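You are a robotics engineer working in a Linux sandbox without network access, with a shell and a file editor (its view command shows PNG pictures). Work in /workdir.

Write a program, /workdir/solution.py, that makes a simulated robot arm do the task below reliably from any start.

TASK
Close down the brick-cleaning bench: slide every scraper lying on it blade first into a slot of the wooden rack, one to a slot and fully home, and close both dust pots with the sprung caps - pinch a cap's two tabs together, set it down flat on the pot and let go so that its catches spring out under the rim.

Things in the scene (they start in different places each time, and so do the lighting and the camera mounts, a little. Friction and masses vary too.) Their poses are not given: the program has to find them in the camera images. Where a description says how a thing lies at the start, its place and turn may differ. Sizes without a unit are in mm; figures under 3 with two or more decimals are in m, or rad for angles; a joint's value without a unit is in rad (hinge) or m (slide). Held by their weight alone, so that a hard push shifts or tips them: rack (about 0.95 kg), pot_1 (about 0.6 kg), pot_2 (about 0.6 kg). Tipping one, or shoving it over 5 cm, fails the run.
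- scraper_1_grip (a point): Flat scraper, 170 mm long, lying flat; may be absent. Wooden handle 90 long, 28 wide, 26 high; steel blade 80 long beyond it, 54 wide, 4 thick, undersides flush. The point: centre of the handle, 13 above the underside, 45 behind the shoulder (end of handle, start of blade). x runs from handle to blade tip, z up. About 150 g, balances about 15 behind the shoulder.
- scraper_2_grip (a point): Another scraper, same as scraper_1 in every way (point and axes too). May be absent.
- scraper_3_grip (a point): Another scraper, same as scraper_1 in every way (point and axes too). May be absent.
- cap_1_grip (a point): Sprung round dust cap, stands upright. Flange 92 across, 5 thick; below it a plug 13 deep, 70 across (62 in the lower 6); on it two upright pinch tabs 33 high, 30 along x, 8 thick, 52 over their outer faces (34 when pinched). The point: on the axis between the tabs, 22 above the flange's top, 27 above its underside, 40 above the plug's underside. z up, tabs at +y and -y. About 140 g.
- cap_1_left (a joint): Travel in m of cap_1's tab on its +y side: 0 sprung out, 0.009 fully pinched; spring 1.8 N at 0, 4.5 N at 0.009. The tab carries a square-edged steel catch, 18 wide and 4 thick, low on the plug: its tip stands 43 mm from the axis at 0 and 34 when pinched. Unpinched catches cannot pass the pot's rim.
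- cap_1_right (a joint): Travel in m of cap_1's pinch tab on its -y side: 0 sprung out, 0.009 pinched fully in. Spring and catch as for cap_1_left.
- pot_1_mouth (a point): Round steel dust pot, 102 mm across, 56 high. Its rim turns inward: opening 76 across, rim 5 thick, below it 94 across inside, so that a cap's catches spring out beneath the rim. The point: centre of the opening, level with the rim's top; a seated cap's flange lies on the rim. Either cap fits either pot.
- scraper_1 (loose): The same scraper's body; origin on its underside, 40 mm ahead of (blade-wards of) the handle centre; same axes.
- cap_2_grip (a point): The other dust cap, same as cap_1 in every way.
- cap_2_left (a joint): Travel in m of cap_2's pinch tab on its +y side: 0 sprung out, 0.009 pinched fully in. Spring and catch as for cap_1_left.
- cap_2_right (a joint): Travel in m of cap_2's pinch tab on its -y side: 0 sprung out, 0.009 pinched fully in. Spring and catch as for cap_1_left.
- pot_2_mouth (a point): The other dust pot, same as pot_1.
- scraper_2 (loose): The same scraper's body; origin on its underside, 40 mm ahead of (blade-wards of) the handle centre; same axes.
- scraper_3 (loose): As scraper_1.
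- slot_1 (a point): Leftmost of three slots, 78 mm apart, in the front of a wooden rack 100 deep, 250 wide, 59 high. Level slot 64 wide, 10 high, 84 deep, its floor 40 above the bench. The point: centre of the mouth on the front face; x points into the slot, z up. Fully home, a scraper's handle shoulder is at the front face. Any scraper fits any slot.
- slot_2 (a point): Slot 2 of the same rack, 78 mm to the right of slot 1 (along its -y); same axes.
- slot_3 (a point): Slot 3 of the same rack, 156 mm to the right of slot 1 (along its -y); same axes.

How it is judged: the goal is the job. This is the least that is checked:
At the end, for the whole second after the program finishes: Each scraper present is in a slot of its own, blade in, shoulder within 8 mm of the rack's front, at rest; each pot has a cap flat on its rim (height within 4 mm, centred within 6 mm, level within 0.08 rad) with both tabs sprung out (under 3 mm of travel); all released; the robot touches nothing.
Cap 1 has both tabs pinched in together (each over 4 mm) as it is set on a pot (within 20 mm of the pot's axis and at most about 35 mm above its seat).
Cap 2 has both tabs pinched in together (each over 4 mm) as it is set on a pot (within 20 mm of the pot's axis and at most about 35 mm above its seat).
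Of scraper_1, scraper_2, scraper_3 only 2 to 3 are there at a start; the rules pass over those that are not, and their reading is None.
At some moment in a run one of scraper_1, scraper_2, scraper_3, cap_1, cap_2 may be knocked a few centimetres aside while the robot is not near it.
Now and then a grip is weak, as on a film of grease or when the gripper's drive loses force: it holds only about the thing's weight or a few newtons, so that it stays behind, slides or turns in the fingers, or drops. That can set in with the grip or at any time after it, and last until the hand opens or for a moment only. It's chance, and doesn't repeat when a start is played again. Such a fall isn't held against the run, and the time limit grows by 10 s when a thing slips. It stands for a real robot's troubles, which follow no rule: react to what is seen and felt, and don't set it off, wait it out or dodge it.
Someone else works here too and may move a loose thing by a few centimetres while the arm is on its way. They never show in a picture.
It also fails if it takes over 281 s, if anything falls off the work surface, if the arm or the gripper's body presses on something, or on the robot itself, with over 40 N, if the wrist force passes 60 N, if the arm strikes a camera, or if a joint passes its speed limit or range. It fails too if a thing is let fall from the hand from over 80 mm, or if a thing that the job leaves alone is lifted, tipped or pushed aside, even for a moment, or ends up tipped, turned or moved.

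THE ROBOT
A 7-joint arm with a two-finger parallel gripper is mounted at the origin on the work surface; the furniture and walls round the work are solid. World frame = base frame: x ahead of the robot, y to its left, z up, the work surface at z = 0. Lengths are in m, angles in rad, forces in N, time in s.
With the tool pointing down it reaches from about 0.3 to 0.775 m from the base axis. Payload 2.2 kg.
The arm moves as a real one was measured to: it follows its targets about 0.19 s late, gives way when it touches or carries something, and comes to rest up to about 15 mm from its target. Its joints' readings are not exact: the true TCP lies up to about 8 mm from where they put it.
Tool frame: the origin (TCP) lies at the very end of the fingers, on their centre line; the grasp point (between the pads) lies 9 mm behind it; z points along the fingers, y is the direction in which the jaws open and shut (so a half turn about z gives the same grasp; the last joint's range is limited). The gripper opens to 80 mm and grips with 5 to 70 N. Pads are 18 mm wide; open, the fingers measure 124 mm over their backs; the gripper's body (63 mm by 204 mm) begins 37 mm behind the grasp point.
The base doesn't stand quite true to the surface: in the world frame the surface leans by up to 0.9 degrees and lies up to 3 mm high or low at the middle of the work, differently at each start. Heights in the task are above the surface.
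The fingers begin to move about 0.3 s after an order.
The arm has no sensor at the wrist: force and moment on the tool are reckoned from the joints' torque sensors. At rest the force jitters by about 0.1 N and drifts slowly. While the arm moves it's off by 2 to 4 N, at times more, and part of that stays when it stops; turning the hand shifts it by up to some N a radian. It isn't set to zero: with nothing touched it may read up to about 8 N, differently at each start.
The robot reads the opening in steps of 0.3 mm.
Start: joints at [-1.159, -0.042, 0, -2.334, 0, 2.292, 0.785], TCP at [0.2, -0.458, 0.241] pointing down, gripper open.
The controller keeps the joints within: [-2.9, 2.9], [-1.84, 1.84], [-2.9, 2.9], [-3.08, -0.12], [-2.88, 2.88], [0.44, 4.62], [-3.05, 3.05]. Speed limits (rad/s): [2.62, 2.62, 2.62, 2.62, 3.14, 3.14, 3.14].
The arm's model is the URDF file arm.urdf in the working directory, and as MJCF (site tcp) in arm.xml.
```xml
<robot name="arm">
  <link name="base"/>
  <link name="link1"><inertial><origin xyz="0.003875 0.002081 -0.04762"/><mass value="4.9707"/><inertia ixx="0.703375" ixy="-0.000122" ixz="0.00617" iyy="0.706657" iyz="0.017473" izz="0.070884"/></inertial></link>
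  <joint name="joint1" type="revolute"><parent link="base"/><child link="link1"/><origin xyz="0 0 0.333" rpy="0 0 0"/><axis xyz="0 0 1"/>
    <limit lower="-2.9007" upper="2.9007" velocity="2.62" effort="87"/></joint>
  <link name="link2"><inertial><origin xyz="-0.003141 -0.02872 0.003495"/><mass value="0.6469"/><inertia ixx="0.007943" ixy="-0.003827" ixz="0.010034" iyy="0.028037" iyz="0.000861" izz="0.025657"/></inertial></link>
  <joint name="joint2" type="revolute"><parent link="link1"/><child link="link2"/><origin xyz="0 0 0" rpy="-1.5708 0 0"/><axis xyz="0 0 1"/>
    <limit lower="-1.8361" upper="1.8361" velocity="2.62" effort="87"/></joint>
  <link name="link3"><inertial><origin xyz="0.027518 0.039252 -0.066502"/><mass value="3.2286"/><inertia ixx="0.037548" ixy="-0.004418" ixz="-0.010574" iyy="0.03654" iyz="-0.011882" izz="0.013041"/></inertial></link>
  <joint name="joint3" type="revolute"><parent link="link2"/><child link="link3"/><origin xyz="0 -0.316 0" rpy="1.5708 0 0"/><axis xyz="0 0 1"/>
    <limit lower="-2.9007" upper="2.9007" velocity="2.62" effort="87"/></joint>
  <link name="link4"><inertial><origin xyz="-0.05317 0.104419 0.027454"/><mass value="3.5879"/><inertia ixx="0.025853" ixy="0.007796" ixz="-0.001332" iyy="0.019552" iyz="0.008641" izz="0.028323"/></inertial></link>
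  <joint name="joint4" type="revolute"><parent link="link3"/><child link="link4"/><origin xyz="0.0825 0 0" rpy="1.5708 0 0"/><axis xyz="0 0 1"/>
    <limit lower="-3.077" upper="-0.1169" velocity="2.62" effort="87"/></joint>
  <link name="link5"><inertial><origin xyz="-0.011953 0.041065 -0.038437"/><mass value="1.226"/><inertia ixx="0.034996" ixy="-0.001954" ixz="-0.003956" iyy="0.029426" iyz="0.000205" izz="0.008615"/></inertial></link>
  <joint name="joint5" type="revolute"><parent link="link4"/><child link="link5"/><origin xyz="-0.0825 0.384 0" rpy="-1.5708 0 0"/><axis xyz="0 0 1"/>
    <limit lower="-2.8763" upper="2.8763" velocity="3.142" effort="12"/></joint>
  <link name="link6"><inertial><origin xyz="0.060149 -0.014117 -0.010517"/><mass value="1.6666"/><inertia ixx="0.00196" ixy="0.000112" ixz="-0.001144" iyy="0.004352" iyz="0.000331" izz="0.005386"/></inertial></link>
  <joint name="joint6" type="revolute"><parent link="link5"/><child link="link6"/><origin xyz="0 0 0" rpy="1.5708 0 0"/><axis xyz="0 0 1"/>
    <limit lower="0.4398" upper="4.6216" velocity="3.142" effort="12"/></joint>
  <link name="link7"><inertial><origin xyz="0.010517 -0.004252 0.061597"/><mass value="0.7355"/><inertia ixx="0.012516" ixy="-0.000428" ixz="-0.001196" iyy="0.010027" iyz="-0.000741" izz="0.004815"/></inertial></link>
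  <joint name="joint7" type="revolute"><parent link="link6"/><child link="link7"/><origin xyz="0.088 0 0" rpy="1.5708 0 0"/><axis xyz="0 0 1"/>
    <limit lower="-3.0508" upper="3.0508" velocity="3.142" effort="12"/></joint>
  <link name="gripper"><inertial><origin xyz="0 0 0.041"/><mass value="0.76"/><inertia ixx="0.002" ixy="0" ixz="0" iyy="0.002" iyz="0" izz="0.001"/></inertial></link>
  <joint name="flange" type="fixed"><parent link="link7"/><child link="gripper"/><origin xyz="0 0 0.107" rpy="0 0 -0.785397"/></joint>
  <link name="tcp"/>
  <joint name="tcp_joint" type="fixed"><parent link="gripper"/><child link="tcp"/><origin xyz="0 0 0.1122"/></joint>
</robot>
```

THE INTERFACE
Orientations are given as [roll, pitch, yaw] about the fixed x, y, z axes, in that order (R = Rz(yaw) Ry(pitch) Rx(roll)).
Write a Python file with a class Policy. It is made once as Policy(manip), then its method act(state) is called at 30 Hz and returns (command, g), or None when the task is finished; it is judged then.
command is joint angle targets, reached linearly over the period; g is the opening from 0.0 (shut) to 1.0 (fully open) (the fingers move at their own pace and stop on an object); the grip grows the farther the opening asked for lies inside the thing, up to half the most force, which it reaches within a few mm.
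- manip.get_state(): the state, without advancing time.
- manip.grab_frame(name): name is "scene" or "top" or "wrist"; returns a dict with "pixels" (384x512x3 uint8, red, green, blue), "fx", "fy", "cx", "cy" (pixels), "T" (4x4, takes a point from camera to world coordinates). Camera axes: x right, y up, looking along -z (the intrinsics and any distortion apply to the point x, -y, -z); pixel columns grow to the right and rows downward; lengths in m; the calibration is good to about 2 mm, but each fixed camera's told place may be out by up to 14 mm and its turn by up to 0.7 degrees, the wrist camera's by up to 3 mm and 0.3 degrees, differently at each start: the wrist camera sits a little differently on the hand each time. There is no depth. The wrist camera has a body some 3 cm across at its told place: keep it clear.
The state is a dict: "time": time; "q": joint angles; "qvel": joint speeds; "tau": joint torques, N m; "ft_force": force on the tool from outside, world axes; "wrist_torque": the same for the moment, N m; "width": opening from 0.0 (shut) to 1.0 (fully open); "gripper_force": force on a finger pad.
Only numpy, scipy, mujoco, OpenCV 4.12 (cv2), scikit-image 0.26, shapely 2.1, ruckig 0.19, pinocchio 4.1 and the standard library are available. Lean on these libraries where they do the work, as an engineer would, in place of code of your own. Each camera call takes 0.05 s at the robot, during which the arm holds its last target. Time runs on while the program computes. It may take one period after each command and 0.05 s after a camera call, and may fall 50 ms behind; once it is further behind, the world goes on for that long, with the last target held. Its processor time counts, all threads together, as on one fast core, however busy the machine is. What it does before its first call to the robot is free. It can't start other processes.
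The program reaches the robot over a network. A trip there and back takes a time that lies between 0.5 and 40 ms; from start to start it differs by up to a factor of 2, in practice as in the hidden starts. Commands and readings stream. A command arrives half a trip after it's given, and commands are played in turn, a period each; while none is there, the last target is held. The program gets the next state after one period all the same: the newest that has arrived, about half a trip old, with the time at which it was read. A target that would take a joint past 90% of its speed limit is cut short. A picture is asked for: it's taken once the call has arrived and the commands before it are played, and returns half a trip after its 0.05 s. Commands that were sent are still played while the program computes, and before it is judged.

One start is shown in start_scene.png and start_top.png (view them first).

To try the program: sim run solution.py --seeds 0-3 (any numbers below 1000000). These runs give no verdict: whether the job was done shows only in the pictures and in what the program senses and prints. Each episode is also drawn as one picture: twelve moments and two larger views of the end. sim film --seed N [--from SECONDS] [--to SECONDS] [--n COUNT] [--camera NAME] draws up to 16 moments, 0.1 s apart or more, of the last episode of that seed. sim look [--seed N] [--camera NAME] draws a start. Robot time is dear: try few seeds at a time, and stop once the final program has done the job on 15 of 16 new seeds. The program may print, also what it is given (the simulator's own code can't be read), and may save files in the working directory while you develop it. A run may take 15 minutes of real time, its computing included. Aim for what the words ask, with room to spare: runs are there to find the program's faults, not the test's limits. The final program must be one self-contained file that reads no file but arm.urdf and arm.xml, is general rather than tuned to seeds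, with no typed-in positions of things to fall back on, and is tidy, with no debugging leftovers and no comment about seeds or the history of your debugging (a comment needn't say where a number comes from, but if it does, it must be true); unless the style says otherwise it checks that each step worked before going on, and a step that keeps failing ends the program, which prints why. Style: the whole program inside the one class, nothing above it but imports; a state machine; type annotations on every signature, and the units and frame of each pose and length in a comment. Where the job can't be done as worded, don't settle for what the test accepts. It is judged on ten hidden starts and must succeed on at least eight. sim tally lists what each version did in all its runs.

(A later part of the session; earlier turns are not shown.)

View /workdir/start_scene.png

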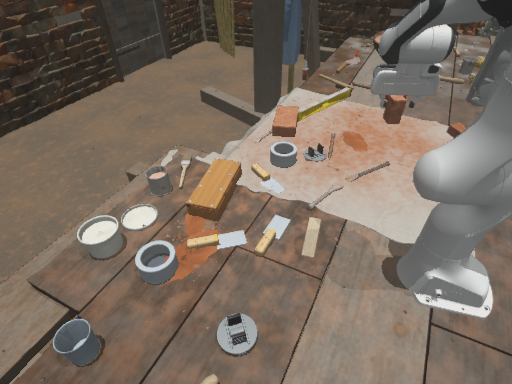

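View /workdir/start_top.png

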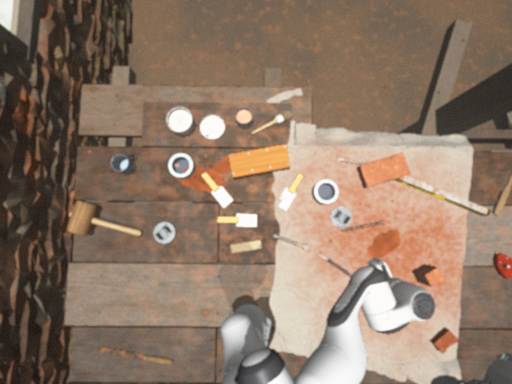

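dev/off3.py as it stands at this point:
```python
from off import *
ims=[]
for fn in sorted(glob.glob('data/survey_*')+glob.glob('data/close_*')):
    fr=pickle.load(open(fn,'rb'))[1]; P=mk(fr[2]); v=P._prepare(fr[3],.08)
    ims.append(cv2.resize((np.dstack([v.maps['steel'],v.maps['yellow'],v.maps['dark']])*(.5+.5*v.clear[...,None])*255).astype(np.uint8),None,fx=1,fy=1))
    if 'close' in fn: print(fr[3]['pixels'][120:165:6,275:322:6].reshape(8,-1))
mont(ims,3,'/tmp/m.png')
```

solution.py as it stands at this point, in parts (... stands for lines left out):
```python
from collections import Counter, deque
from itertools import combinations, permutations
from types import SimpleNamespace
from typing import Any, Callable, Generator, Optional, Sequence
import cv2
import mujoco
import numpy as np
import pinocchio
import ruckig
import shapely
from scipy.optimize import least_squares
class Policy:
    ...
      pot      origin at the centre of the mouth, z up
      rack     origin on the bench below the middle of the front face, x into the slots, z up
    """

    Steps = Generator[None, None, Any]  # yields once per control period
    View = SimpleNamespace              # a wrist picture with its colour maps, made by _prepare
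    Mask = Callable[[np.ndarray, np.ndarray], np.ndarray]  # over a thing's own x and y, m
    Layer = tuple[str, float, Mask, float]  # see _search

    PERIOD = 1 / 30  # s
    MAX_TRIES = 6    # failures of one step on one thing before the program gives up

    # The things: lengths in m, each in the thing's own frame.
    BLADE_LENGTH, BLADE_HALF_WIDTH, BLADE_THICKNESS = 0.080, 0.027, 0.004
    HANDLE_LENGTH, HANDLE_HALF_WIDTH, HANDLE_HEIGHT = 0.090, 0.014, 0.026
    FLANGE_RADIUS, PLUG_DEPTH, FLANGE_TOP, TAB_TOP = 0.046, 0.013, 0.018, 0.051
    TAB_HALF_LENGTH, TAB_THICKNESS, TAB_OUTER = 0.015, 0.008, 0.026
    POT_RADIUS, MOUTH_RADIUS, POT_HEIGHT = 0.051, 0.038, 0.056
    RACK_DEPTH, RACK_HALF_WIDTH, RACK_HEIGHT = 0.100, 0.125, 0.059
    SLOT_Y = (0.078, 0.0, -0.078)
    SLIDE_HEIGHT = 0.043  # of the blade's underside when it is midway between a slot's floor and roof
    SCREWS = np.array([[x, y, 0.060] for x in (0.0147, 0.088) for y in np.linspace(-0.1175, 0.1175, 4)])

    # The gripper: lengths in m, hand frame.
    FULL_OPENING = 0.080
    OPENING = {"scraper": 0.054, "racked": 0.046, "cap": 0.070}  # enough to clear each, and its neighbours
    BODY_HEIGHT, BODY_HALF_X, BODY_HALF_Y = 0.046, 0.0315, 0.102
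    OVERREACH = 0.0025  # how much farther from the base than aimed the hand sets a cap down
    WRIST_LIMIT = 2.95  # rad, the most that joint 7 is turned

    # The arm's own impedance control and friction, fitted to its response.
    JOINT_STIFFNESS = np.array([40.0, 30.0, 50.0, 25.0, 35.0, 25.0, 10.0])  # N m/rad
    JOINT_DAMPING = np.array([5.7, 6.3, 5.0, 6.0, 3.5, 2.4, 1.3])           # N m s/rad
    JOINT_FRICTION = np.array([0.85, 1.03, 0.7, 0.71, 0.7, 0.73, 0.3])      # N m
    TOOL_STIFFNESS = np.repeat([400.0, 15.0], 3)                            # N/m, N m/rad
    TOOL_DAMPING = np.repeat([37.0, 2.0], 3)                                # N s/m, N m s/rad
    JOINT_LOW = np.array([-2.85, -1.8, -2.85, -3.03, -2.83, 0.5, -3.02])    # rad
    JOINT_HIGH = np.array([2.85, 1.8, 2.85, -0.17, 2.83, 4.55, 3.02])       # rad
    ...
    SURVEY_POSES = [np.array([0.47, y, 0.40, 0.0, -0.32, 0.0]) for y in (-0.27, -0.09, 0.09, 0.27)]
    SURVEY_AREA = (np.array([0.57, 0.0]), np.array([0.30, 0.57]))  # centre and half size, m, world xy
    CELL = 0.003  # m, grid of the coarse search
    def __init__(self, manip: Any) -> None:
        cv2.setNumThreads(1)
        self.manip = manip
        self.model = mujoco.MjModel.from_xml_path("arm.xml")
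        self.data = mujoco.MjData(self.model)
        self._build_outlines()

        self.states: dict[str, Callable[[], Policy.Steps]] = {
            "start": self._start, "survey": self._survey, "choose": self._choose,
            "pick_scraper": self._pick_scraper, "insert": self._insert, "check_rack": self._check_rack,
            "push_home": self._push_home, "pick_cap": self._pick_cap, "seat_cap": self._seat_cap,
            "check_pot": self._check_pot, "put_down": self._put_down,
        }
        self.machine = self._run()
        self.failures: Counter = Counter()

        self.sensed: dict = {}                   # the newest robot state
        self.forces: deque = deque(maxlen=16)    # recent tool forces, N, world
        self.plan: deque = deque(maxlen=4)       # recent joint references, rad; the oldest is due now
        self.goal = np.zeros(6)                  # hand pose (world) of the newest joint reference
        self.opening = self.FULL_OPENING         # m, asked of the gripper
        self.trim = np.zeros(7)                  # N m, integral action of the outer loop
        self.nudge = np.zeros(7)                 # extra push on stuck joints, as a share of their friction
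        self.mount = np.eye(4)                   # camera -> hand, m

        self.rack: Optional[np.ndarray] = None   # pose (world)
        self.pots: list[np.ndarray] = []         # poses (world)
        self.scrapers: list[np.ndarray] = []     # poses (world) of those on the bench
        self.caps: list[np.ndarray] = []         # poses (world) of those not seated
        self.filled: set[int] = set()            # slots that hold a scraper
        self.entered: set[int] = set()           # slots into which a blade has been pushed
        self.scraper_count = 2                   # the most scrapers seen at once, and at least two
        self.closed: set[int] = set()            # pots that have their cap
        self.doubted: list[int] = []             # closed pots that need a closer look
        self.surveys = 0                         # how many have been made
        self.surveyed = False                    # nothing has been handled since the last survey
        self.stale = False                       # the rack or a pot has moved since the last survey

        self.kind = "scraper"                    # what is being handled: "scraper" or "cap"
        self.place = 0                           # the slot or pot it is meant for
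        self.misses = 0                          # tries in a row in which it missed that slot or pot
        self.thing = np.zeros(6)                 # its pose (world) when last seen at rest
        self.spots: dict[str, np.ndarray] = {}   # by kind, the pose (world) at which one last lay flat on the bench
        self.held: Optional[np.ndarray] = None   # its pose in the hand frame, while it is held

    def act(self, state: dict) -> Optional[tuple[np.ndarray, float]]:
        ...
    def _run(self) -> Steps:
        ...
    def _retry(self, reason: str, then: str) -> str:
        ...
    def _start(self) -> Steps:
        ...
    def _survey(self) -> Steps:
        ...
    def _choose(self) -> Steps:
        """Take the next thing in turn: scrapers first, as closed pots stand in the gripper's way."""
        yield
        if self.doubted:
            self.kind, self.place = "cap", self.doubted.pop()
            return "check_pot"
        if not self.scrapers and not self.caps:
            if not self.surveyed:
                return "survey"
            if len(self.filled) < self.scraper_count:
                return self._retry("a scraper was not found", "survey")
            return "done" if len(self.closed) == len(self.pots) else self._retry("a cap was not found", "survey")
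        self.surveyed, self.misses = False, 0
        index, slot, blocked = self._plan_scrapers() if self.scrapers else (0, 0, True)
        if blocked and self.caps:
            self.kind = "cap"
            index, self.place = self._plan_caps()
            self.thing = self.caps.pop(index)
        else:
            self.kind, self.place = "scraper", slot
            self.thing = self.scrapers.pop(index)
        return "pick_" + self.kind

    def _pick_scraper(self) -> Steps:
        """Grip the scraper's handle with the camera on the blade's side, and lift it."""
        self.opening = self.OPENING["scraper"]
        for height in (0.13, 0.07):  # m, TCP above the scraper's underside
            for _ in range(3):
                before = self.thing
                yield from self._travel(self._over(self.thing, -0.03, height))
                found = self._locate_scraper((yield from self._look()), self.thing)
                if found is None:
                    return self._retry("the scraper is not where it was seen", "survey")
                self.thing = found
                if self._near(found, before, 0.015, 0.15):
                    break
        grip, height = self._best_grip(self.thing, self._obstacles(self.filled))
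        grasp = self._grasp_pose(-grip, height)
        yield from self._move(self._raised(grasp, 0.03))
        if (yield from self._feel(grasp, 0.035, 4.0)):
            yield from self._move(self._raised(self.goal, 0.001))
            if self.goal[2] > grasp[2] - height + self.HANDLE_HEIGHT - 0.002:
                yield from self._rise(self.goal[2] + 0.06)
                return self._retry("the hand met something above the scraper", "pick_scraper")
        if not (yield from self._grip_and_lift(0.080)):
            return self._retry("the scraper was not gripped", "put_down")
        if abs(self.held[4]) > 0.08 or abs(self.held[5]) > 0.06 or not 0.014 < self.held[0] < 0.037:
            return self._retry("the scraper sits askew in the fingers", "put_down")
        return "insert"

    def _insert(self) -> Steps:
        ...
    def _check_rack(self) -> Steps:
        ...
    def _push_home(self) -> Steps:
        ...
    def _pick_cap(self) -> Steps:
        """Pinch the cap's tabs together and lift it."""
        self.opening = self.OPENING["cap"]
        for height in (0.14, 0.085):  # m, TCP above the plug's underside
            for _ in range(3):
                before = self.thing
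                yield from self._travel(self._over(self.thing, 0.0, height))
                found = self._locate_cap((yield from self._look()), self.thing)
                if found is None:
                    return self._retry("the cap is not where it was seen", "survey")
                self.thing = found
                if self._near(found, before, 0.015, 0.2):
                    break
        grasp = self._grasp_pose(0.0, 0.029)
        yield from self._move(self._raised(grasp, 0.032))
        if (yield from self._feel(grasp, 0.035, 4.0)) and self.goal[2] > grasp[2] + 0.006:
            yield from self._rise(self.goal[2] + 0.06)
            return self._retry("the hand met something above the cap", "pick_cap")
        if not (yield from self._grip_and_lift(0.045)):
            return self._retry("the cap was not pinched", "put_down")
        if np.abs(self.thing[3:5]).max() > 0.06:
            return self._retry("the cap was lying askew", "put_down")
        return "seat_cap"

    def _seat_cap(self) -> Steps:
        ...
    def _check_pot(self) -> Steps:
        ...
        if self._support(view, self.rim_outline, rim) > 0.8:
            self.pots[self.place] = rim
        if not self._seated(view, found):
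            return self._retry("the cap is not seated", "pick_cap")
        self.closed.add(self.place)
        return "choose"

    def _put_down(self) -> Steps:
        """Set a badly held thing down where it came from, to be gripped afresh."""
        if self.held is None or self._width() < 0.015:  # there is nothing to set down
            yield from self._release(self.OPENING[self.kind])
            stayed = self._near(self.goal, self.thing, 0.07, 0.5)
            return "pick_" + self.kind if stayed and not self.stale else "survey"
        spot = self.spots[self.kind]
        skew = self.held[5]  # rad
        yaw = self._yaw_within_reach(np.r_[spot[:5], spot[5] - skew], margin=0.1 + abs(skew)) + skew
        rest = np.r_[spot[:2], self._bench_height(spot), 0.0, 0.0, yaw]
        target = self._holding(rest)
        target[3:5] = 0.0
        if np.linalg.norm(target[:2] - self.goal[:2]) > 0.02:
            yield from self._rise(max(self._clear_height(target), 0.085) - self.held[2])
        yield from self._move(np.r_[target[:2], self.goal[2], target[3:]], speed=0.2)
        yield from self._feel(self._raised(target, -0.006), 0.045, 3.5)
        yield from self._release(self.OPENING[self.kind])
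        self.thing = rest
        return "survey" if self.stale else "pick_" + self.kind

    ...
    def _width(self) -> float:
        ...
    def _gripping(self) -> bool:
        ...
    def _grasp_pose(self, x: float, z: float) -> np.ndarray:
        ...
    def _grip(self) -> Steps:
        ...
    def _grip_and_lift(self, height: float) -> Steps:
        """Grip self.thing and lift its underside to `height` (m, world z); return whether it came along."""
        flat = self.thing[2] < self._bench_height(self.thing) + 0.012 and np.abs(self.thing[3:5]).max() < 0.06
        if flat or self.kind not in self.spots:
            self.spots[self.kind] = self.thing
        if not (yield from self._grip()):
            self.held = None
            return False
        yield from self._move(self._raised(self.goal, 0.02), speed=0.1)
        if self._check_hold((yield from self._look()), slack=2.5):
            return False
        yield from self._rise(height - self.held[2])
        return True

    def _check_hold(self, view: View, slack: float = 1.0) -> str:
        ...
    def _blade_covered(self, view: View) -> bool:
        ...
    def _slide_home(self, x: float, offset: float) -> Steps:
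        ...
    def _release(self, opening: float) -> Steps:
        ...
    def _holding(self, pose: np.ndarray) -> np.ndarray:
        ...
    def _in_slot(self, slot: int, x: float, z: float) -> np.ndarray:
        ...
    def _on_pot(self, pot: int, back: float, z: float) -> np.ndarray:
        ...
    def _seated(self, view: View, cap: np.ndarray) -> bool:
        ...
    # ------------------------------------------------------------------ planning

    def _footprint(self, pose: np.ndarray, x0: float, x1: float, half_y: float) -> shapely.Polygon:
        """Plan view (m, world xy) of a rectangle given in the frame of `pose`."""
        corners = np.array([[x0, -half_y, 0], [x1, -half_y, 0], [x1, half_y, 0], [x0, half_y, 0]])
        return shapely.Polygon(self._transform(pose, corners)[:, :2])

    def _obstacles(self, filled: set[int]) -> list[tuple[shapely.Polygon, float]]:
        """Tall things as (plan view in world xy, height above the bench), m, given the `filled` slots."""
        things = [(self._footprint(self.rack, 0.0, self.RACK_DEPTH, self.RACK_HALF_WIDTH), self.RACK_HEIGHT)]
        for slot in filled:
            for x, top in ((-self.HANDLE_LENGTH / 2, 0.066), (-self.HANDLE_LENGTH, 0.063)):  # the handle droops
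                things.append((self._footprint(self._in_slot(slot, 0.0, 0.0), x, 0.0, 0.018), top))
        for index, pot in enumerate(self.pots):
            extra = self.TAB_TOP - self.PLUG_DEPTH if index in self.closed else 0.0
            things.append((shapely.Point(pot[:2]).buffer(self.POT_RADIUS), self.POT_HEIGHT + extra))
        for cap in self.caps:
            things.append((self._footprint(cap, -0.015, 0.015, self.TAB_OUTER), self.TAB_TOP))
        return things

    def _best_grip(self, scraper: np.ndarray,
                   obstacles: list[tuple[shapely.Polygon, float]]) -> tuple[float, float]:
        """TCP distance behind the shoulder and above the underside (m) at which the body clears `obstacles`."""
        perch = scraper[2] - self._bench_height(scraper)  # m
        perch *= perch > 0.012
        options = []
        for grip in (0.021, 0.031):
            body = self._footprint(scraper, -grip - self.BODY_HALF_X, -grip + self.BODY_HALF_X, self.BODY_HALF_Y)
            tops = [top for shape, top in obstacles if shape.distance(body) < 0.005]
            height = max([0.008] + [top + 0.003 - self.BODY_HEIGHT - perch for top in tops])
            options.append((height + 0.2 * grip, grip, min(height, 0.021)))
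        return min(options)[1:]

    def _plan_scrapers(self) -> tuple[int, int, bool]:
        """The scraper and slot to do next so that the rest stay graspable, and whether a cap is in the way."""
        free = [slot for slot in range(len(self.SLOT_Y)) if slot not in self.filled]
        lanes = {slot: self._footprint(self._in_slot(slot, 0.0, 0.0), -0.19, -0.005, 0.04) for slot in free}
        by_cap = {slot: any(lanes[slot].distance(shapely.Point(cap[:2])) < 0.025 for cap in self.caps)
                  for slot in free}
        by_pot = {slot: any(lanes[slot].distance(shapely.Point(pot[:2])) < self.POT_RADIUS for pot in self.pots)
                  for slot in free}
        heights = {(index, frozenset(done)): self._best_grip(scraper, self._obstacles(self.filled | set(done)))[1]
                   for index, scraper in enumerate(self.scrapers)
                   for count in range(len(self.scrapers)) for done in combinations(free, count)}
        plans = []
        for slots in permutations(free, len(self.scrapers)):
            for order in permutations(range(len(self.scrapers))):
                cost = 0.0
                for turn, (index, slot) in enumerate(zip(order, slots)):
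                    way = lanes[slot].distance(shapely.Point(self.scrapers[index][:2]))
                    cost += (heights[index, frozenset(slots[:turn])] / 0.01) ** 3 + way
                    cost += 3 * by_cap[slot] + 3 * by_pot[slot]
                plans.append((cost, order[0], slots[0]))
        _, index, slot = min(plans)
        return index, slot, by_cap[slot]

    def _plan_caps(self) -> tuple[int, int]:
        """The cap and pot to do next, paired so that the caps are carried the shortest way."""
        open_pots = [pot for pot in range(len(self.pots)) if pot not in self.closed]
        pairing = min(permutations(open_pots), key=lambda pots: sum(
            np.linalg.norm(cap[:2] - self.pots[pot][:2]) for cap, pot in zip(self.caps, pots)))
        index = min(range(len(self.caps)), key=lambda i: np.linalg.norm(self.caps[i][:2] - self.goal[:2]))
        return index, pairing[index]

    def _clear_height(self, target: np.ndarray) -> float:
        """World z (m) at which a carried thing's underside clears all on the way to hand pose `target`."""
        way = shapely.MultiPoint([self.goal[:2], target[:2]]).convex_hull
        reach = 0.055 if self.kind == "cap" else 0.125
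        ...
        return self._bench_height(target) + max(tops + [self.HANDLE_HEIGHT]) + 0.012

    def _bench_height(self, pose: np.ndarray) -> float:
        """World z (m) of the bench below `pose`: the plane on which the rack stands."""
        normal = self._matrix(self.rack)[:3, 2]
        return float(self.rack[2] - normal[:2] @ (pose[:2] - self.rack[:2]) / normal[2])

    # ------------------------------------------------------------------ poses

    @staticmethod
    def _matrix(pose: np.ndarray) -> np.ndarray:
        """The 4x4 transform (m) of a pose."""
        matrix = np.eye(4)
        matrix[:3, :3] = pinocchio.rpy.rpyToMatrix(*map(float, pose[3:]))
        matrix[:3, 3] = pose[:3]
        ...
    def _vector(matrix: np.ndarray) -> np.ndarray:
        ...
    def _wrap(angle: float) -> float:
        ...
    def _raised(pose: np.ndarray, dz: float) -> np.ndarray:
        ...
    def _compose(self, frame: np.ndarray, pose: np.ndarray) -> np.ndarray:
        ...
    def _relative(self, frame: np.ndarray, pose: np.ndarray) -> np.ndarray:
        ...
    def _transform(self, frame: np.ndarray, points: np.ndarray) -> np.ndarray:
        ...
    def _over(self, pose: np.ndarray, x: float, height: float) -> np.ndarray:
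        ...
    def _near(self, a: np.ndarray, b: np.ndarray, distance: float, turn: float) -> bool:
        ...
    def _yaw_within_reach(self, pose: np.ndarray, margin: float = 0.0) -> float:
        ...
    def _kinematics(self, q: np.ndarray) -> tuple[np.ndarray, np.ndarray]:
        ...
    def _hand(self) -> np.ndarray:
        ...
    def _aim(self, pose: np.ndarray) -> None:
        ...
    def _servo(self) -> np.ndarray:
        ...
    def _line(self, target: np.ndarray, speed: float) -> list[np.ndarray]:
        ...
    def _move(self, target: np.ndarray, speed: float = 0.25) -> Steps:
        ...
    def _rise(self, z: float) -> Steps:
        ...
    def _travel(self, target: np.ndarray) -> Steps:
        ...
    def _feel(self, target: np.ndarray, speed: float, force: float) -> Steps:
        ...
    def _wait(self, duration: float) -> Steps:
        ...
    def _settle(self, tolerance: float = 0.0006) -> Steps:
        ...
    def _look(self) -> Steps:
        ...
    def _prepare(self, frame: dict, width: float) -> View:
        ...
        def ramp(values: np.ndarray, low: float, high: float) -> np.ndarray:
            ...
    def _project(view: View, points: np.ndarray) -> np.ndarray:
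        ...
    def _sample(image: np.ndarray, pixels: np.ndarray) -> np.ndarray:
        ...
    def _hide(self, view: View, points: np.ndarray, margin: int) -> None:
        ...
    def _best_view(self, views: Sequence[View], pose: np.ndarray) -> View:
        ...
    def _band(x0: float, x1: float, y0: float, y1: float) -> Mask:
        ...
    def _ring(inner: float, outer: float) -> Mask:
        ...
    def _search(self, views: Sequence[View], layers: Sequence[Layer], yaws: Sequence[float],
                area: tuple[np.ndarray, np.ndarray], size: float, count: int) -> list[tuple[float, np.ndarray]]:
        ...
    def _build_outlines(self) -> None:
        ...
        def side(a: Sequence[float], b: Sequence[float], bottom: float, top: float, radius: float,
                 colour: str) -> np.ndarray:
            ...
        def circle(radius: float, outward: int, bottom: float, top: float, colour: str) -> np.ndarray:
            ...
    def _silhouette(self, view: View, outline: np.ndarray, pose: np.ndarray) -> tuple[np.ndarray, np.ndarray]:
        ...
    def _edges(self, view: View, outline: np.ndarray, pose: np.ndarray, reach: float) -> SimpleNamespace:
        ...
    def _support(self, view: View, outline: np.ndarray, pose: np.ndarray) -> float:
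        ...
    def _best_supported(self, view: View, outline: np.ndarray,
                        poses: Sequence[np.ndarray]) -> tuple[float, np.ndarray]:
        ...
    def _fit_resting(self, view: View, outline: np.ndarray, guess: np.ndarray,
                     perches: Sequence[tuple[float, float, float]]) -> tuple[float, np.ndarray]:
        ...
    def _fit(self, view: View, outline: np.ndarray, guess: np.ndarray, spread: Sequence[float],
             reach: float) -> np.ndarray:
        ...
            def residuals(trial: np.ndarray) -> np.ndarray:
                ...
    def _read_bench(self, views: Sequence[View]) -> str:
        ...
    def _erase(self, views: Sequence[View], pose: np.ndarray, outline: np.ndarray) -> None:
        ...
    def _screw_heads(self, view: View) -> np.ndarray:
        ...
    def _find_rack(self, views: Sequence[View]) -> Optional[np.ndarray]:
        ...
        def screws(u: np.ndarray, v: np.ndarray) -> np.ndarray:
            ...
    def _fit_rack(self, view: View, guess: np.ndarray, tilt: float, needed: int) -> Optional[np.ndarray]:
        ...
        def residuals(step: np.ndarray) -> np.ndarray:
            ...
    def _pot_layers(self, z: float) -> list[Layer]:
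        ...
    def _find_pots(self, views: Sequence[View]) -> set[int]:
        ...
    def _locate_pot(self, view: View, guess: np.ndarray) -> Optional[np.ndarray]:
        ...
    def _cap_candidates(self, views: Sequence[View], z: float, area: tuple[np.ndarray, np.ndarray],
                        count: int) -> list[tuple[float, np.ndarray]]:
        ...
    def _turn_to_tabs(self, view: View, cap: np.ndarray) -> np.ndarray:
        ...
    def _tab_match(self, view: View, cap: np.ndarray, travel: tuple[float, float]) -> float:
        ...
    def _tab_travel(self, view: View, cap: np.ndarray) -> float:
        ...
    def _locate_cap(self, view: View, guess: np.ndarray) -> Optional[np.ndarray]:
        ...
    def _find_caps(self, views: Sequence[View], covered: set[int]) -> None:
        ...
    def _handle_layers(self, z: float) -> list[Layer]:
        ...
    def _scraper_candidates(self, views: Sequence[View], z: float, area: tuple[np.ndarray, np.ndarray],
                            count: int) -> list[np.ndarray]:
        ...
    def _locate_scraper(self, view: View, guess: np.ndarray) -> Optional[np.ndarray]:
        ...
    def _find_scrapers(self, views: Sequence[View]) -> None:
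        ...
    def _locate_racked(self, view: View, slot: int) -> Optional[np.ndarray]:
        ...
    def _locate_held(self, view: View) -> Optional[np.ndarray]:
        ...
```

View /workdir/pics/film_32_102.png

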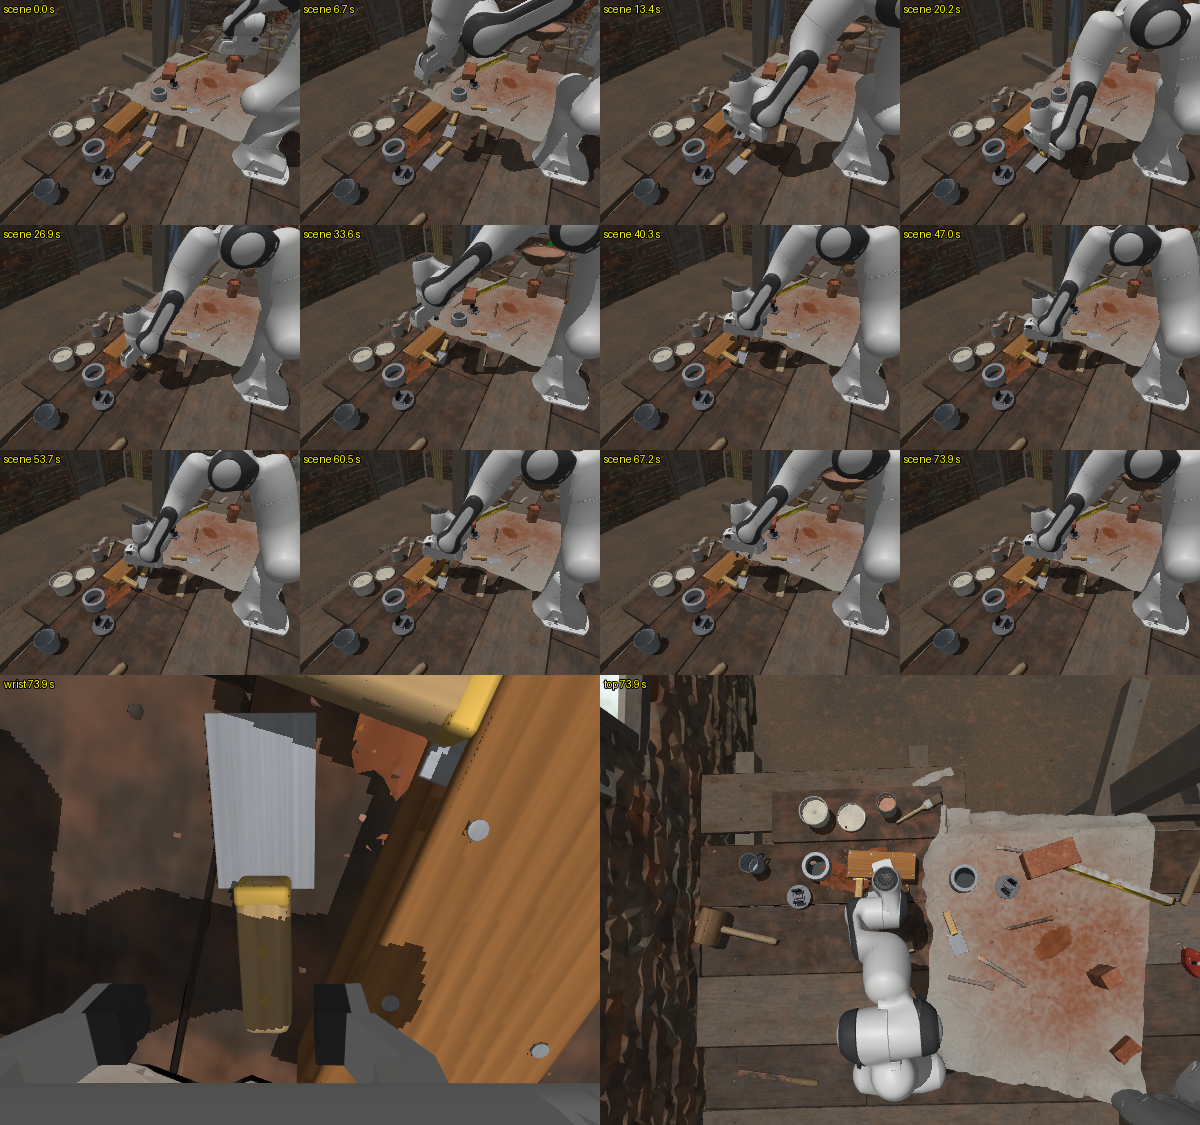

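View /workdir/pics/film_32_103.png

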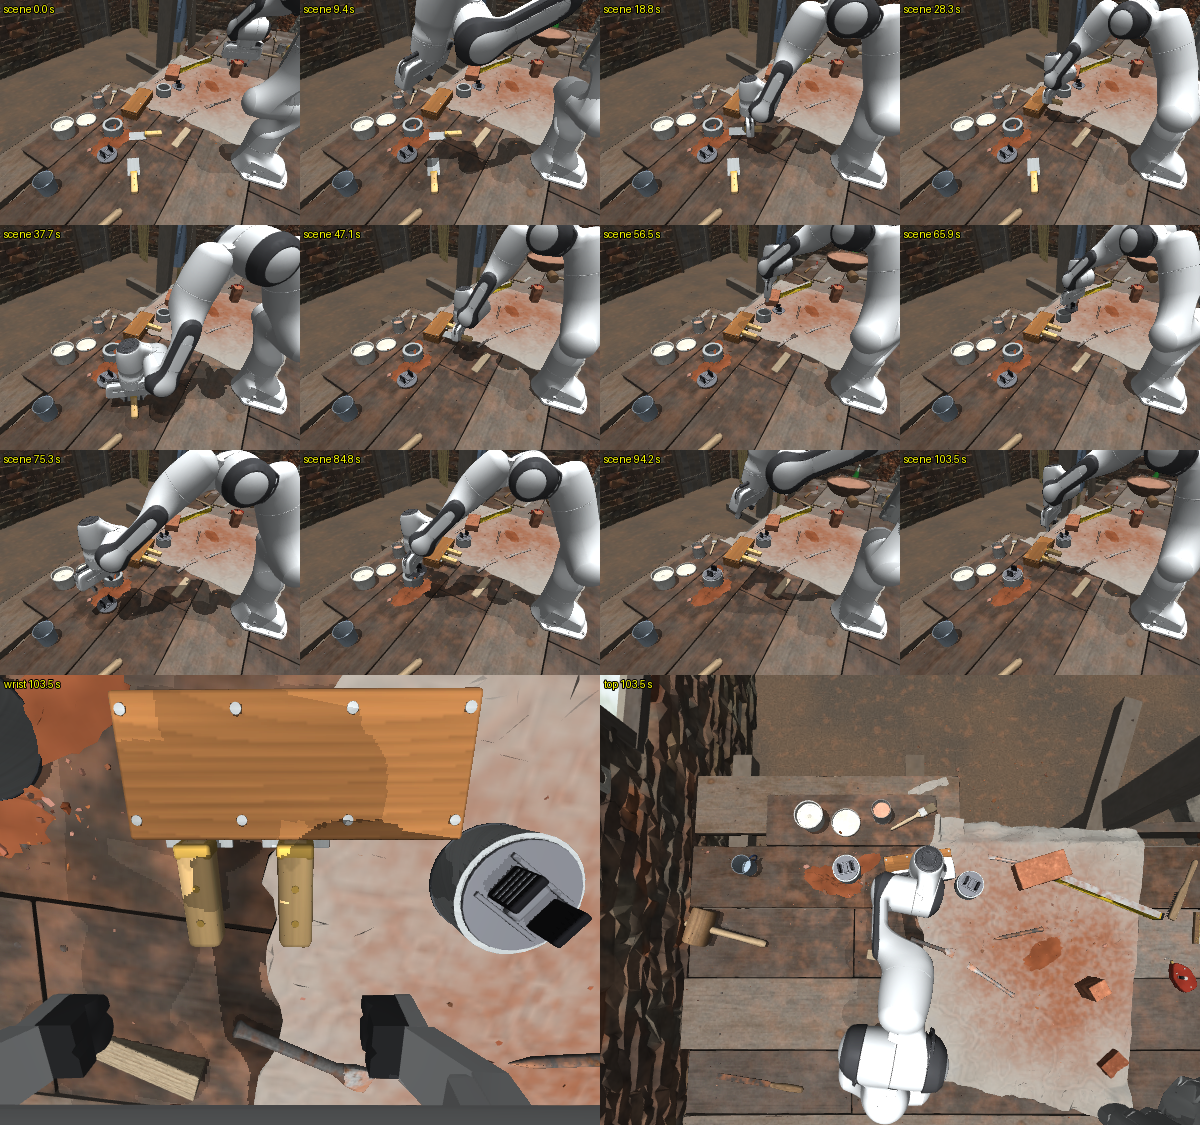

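```bash
cd /workdir && sim film --seed 102 --from 40.5 --to 43.5 --n 6 --camera wrist; sim film --seed 102 --from 41.5 --to 43.5 --n 4 --camera scene; python - <<'EOF'
import pickle,glob,numpy as np
exec(open('/workdir/solution.py').read())
f=sorted(glob.glob('data/run_*.pkl'))[-1]
log,frames,ev=pickle.load(open(f,'rb'))
p=Policy(None); p.sensed=frames[0]['st']
print(np.round(np.linalg.inv(p._matrix(p._hand()))@frames[0]['T'],3))
EOF
```

```text
picture: /workdir/pics/part_1_102.png
picture: /workdir/pics/part_2_102.png
[[ 0.     0.949  0.315  0.067]
 [-1.    -0.     0.    -0.022]
 [ 0.    -0.315  0.949  0.091]
 [ 0.     0.     0.     1.   ]]
```

View /workdir/pics/part_1_102.png

View /workdir/pics/part_2_102.png

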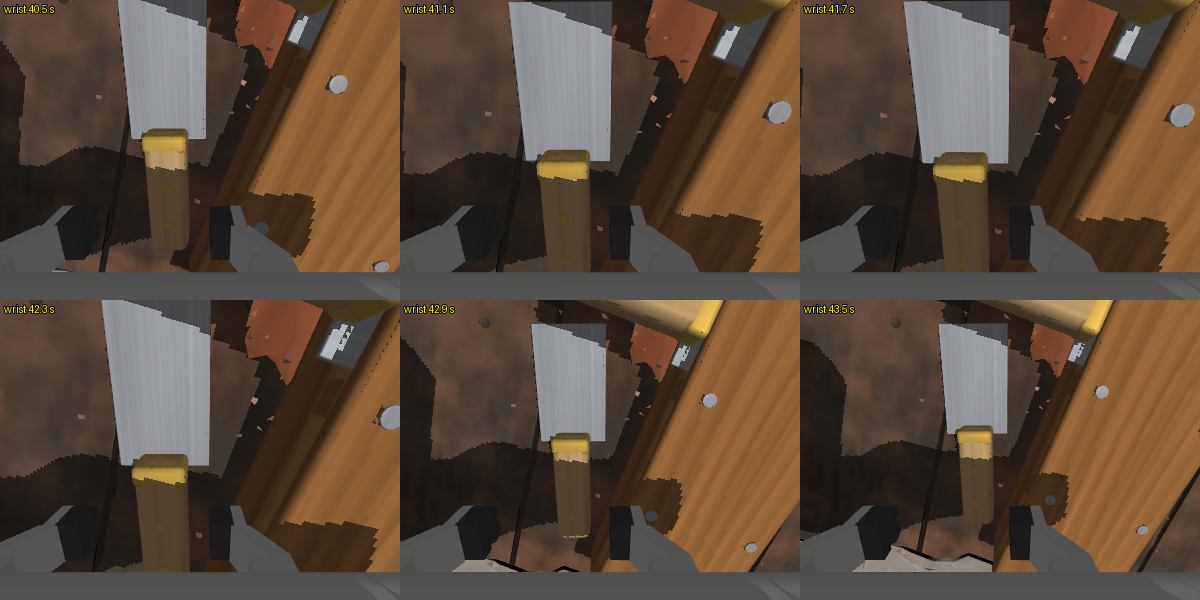

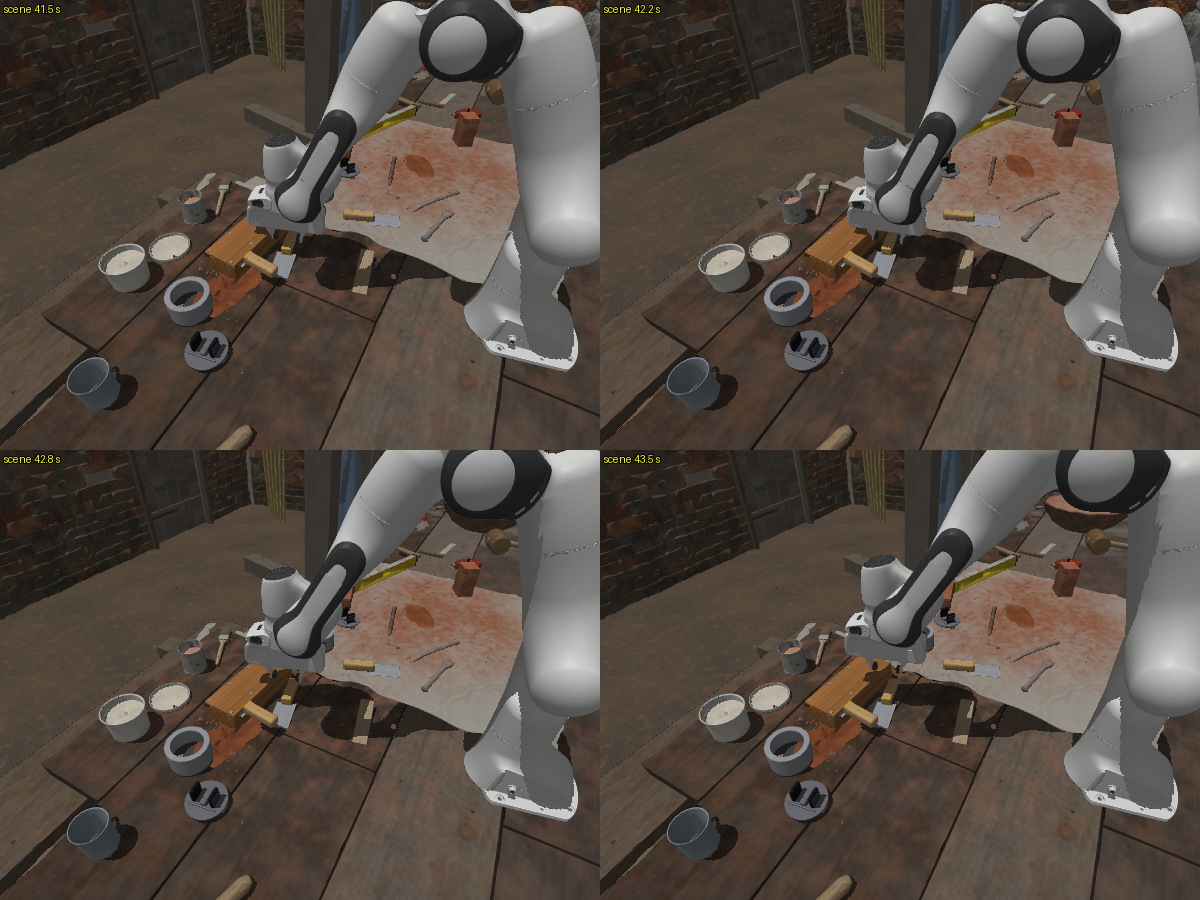

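```bash
cd /workdir && grep -h "held \[" data/run_*.txt | awk '{print $0}' | sed 's/.*held \[//' | awk '{print $2}' | sort -n | awk '{a[NR]=$1}END{print a[1],a[int(NR*.05)],a[int(NR/2)],a[int(NR*.95)],a[NR],NR}'; python - <<'EOF'
import pickle,glob,numpy as np,cv2
exec(open('/workdir/solution.py').read())
f=sorted(glob.glob('data/run_*.pkl'))[-1]
log,frames,ev=pickle.load(open(f,'rb'))
p=Policy(None); p.sensed=frames[0]['st']
p.mount=np.linalg.inv(p._matrix(p._hand()))@frames[0]['T']
fr=[x for x in frames if x['state']=='pick_cap'][0]
w=fr['st']['width']*.08
v=p._prepare(fr,w)
im=cv2.resize(fr['pixels'][...,::-1],None,fx=3,fy=3,interpolation=cv2.INTER_CUBIC)
for s in (-1,1):
  for h in (0,.01,.02,.03,.04):
    for t,c in ((0,(0,255,0)),(.01,(0,0,255)),(.02,(255,0,0)),(.025,(0,255,255))):
        q=p._project(v,p._transform(v.hand,np.array([[.009,s*(w/2+t),h]])))[0]
        cv2.circle(im,(int(q[0]*3+1),int(q[1]*3+1)),3,c,-1)
cv2.imwrite('/tmp/m.png',im[600:])
EOF
```

View /tmp/m.png

```text
-1.3 -1.2 -0.1 3.4 3.8 49
```

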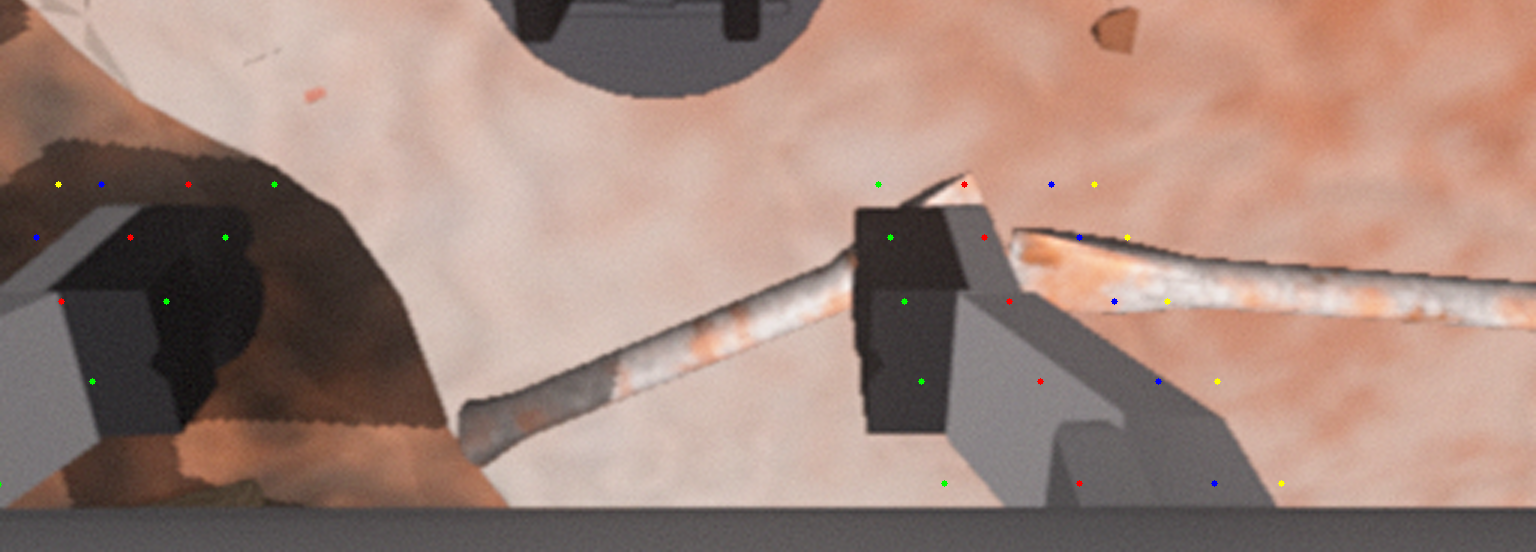

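```bash
cd /workdir && cp solution.py dev/v10.py && cat > /tmp/e.py <<'EOF'
exec(open('dev/ed.py').read())
rep('''    Layer = tuple[str, float, Mask, float]  # see _search
''','''    Layer = tuple[str, float, Mask, float]  # see _search
    Obstacle = tuple[shapely.Polygon, float]  # plan view (m, world xy) and height above the bench (m)
''')
rep('''    BODY_HEIGHT, BODY_HALF_X''','''    FINGER_HALF_WIDTH, FINGER_THICKNESS = 0.010, 0.025
    BODY_HEIGHT, BODY_HALF_X''')
rep('''"check_pot": self._check_pot, "put_down": self._put_down,''','''"check_pot": self._check_pot, "drag_clear": self._drag_clear, "put_down": self._put_down,''')
rep('''        self.thing = np.zeros(6)                 # its pose''','''        self.bumps = 0                           # tries in which the hand met something on the way down to it
        self.thing = np.zeros(6)                 # its pose''')
rep('self.surveyed, self.misses = False, 0','self.surveyed, self.misses, self.bumps = False, 0, 0')
rep('''        grip, height = self._best_grip(self.thing, self._obstacles(self.filled))
''','''        if self._hemmed_in():
            return self._retry("the scraper is hemmed in", "drag_clear")
        grip, height = self._best_grip(self.thing, self._obstacles(self.filled))
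''')
rep('''                yield from self._rise(self.goal[2] + 0.06)
                return self._retry("the hand met something above the scraper"''','''                self.bumps += 1
                yield from self._rise(self.goal[2] + 0.06)
                return self._retry("the hand met something above the scraper"''')
rep('''        grasp = self._grasp_pose(0.0, 0.029)
''','''        if self._hemmed_in():
            return self._retry("the cap is hemmed in", "drag_clear")
        grasp = self._grasp_pose(0.0, 0.029)
''')
rep('''            yield from self._rise(self.goal[2] + 0.06)
            return self._retry("the hand met something above the cap"''','''            self.bumps += 1
            yield from self._rise(self.goal[2] + 0.06)
            return self._retry("the hand met something above the cap"''')
rep('''    def _put_down(self) -> Steps:''','''    def _drag_clear(self) -> Steps:
        """Press the fingertips on top of a hemmed-in thing and slide it to where it can be gripped."""
        press, self.opening, shift = self._plan_drag()
        yield from self._wait(1.0)
        yield from self._move(self._raised(press, 0.04))
        if (yield from self._feel(self._raised(press, -0.01), 0.025, 4.0)) and self.goal[2] < press[2] + 0.008:
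            yield from self._move(self._raised(self.goal + shift, -0.001), speed=0.035)
            self.thing = self.thing + shift
        yield from self._rise(press[2] + 0.05)
        return "pick_" + self.kind

    def _put_down(self) -> Steps:''')
rep('''        flat = self.thing[2] < self._bench_height(self.thing) + 0.012 and np.abs(self.thing[3:5]).max() < 0.06
        if flat or self.kind not in self.spots:''','''        if self._on_bench(self.thing) or self.kind not in self.spots:''')
rep('''    def _obstacles(self, filled: set[int]) -> list[tuple[shapely.Polygon, float]]:
        """Tall things as (plan view in world xy, height above the bench), m, given the `filled` slots."""''','''    def _obstacles(self, filled: set[int]) -> list[Obstacle]:
        """The rack, the handles in its `filled` slots, the pots and the waiting caps."""''')
rep('''            things.append((self._footprint(cap, -0.015, 0.015, self.TAB_OUTER), self.TAB_TOP))
        return things

    def _best_grip(self, scraper: np.ndarray,
                   obstacles: list[tuple[shapely.Polygon, float]]) -> tuple[float, float]:
''','''            things.append((self._footprint(cap, -0.015, 0.015, self.TAB_OUTER), self.TAB_TOP))
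            things.append((shapely.Point(cap[:2]).buffer(self.FLANGE_RADIUS), self.FLANGE_TOP))
        return things

    def _clutter(self) -> list[Obstacle]:
        """The present obstacles and the handles of the waiting scrapers."""
        return self._obstacles(self.filled) + [
            (self._footprint(scraper, -self.HANDLE_LENGTH, 0.0, self.HANDLE_HALF_WIDTH), self.HANDLE_HEIGHT)
            for scraper in self.scrapers]

    def _crowding(self, kind: str, pose: np.ndarray, obstacles: list[Obstacle], margin: float) -> float:
        """Area (m2) of `obstacles` within `margin` (m) of a thing at `pose` (world) or of the fingers about it."""
        half_y = self.OPENING[kind] / 2 + self.FINGER_THICKNESS
        if kind == "scraper":
            parts = [self._footprint(pose, -0.031 - self.FINGER_HALF_WIDTH, -0.021 + self.FINGER_HALF_WIDTH, half_y),
                     self._footprint(pose, -self.HANDLE_LENGTH, 0.0, self.HANDLE_HALF_WIDTH),
                     self._footprint(pose, 0.0, self.BLADE_LENGTH, self.BLADE_HALF_WIDTH)]
        else:
            parts = [self._footprint(pose, -self.FINGER_HALF_WIDTH, self.FINGER_HALF_WIDTH, half_y),
                     shapely.Point(pose[:2]).buffer(self.FLANGE_RADIUS - 0.004)]
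        room = shapely.union_all(parts).buffer(margin)
        return float(sum(shape.intersection(room).area for shape, _ in obstacles))

    def _hemmed_in(self) -> bool:
        """Whether self.thing lies on the bench too near another to be gripped; each bump asks for more room."""
        margin = 0.001 + 0.008 * self.bumps  # m
        return self._on_bench(self.thing) and self._crowding(self.kind, self.thing, self._clutter(), margin) > 0

    def _plan_drag(self) -> tuple[np.ndarray, float, np.ndarray]:
        """Where to press on self.thing (hand pose, world), at what opening (m), and how to shift it (m, world)."""
        places, top, opening = {"scraper": ((-0.025, -0.05, -0.075), self.HANDLE_HEIGHT, 0.002),
                                "cap": ((0.0,), self.TAB_TOP, 0.030)}[self.kind]  # m, the thing's frame
        clutter = self._clutter()
        tall = shapely.union_all([shape for shape, height in clutter if height > top + 0.01])

        def brushed(hand: np.ndarray, shift: np.ndarray) -> float:
            ends = [self._footprint(pose, -self.FINGER_HALF_WIDTH, self.FINGER_HALF_WIDTH,
                                    opening / 2 + self.FINGER_THICKNESS) for pose in (hand, hand + shift)]
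            return shapely.MultiPolygon(ends).convex_hull.intersection(tall).area

        def cost(shift: np.ndarray) -> float:
            crowding = self._crowding(self.kind, self.thing + shift, clutter, 0.012 + 0.008 * self.bumps)
            return crowding + brushed(press, shift) + 1e-3 * np.linalg.norm(shift)

        press = min((self._over(self.thing, x, top) for x in places), key=lambda hand: brushed(hand, np.zeros(6)))
        shifts = [length * np.array([np.cos(angle), np.sin(angle), 0, 0, 0, 0])
                  for length in (0.02, 0.035, 0.05, 0.07, 0.09) for angle in np.arange(16) * np.pi / 8]
        return press, opening, min(shifts, key=cost)

    def _best_grip(self, scraper: np.ndarray, obstacles: list[Obstacle]) -> tuple[float, float]:
''')
rep('''        heights = {(index, frozenset(done)): self._best_grip(scraper, self._obstacles(self.filled | set(done)))[1]
                   for index, scraper in enumerate(self.scrapers)
                   for count in range(len(self.scrapers)) for done in combinations(free, count)}
''','''        awkward = {}  # how hard each scraper is to grip once some of the free slots are filled
        for count in range(len(self.scrapers)):
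            for done in combinations(free, count):
                obstacles = self._obstacles(self.filled | set(done))
                for index, scraper in enumerate(self.scrapers):
                    awkward[index, frozenset(done)] = ((self._best_grip(scraper, obstacles)[1] / 0.01) ** 3
                                                       + 5 * (self._crowding("scraper", scraper, obstacles, 0.005) > 0))
''')
rep('''                    cost += (heights[index, frozenset(slots[:turn])] / 0.01) ** 3 + way
                    cost += 3 * by_cap[slot] + 3 * by_pot[slot]
''','''                    cost += awkward[index, frozenset(slots[:turn])] + way + 3 * by_cap[slot] + 3 * by_pot[slot]
''')
rep('''    # ------------------------------------------------------------------ poses
''','''    def _on_bench(self, pose: np.ndarray) -> bool:
        """Whether a thing at `pose` (world) rests flat on the bench."""
        return bool(pose[2] < self._bench_height(pose) + 0.012 and np.abs(pose[3:5]).max() < 0.06)

    # ------------------------------------------------------------------ poses
''')
EOF
python /tmp/e.py && awk 'length>120{print FILENAME": "FNR}' solution.py; cat dev/off.py
cat > /tmp/t.py <<'EOF'
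import pickle,glob,numpy as np,time
exec(open('/workdir/solution.py').read())
for f in sorted(glob.glob('data/run_*.pkl')):
    try: log,frames,ev=pickle.load(open(f,'rb'))
    except Exception as e: continue
    out=[]
    for i,fr in enumerate(frames[:-1]):
        if fr['state'].startswith('pick') and fr['held'] is None and frames[i+1]['held'] is not None:
            p=Policy(None); p.rack=fr['rack']; p.pots=fr['pots']; p.kind=fr['kind']; th=frames[i+1]['thing']
            m=next((m for m in np.arange(-.02,.06,.002) if p._crowding(p.kind,th,p._clutter(),m)>0),.06)
            out.append(f"{p.kind[0]}{m*1e3:.0f}")
    print(f,out)
p.thing=th; t=time.time(); print(p._plan_drag(), time.time()-t)
EOF
python /tmp/t.py
```

```text
import pickle,glob,cv2,numpy as np,sys,time
sys.path[:0]=['dev','.']; from v import mont; from solution import Policy
np.set_printoptions(precision=4,suppress=True,linewidth=200)
def mk(f):
    P=Policy(None); P.mount=np.linalg.inv(P._kinematics(f['st']['q'])[0])@f['T']; return P
def draw(P,v,items,k=1):
    im=cv2.resize((v.rgb[...,::-1]*255*(.6+.4*v.clear[...,None])).astype(np.uint8),None,fx=k,fy=k,interpolation=cv2.INTER_CUBIC)
    for o,p in items:
        if p is None: continue
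        if isinstance(o,str) and o=='rack': pts=P.SCREWS
        elif isinstance(o,str): pts=np.array([[x,y,.051] for x in np.linspace(-.015,.015,8) for y in(-.026,-.018,.018,.026)])
        else: pts=P._silhouette(v,o,p)[0]
        for u in (P._project(v,P._transform(p,pts))+.5)*k-.5: cv2.circle(im,np.clip(u*16,-1e5,1e5).astype(int).tolist(),12,(0,255,0),-1,cv2.LINE_AA,4)
    return im
def allitems(P): return [('rack',P.rack)]+[(P.pot_outline,p) for p in P.pots]+[(P.flange_outline,p) for p in P.caps]+[('tab',p) for p in P.caps]+[(P.scraper_outline,p) for p in P.scrapers]
if __name__=='__main__':
  if len(sys.argv)>1: Policy.GAMMA=float(sys.argv[1])
  ims=[]
  for fn in sorted(glob.glob('data/survey_*')+glob.glob('data/close_*')):
    fr=pickle.load(open(fn,'rb'))[1]; P=mk(fr[2]); vs=[P._prepare(f,.08) for f in fr[3:6]]
    t=time.time(); print(fn,P._read_bench(vs),round(time.time()-t,2),P.rack,len(P.pots),len(P.caps),len(P.scrapers),P.filled, [round(float(p[2]-P._bench_height(p))*1e3,1) for p in P.pots+P.caps+P.scrapers])
    ims+=[draw(P,v,allitems(P)) for v in vs[::-2]]
  mont(ims[:12],4,'/tmp/m.png'); mont(ims[12:],4,'/tmp/m2.png')
data/run_25423_036.pkl ['s56', 's42', 's26', 'c60', 'c44']
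data/run_25424_190.pkl ['s60', 's42', 's36', 'c60', 'c52']
data/run_25424_623.pkl ['s22', 's60', 's40', 'c60', 'c60']
data/run_25424_928.pkl ['s48', 's32', 'c60', 'c60']
(array([ 0.39637708,  0.32193772,  0.05387471,  0.        ,  0.        ,
       -0.16919869]), 0.03, array([0.02, 0.  , 0.  , 0.  , 0.  , 0.  ])) 0.0394892692565918
```

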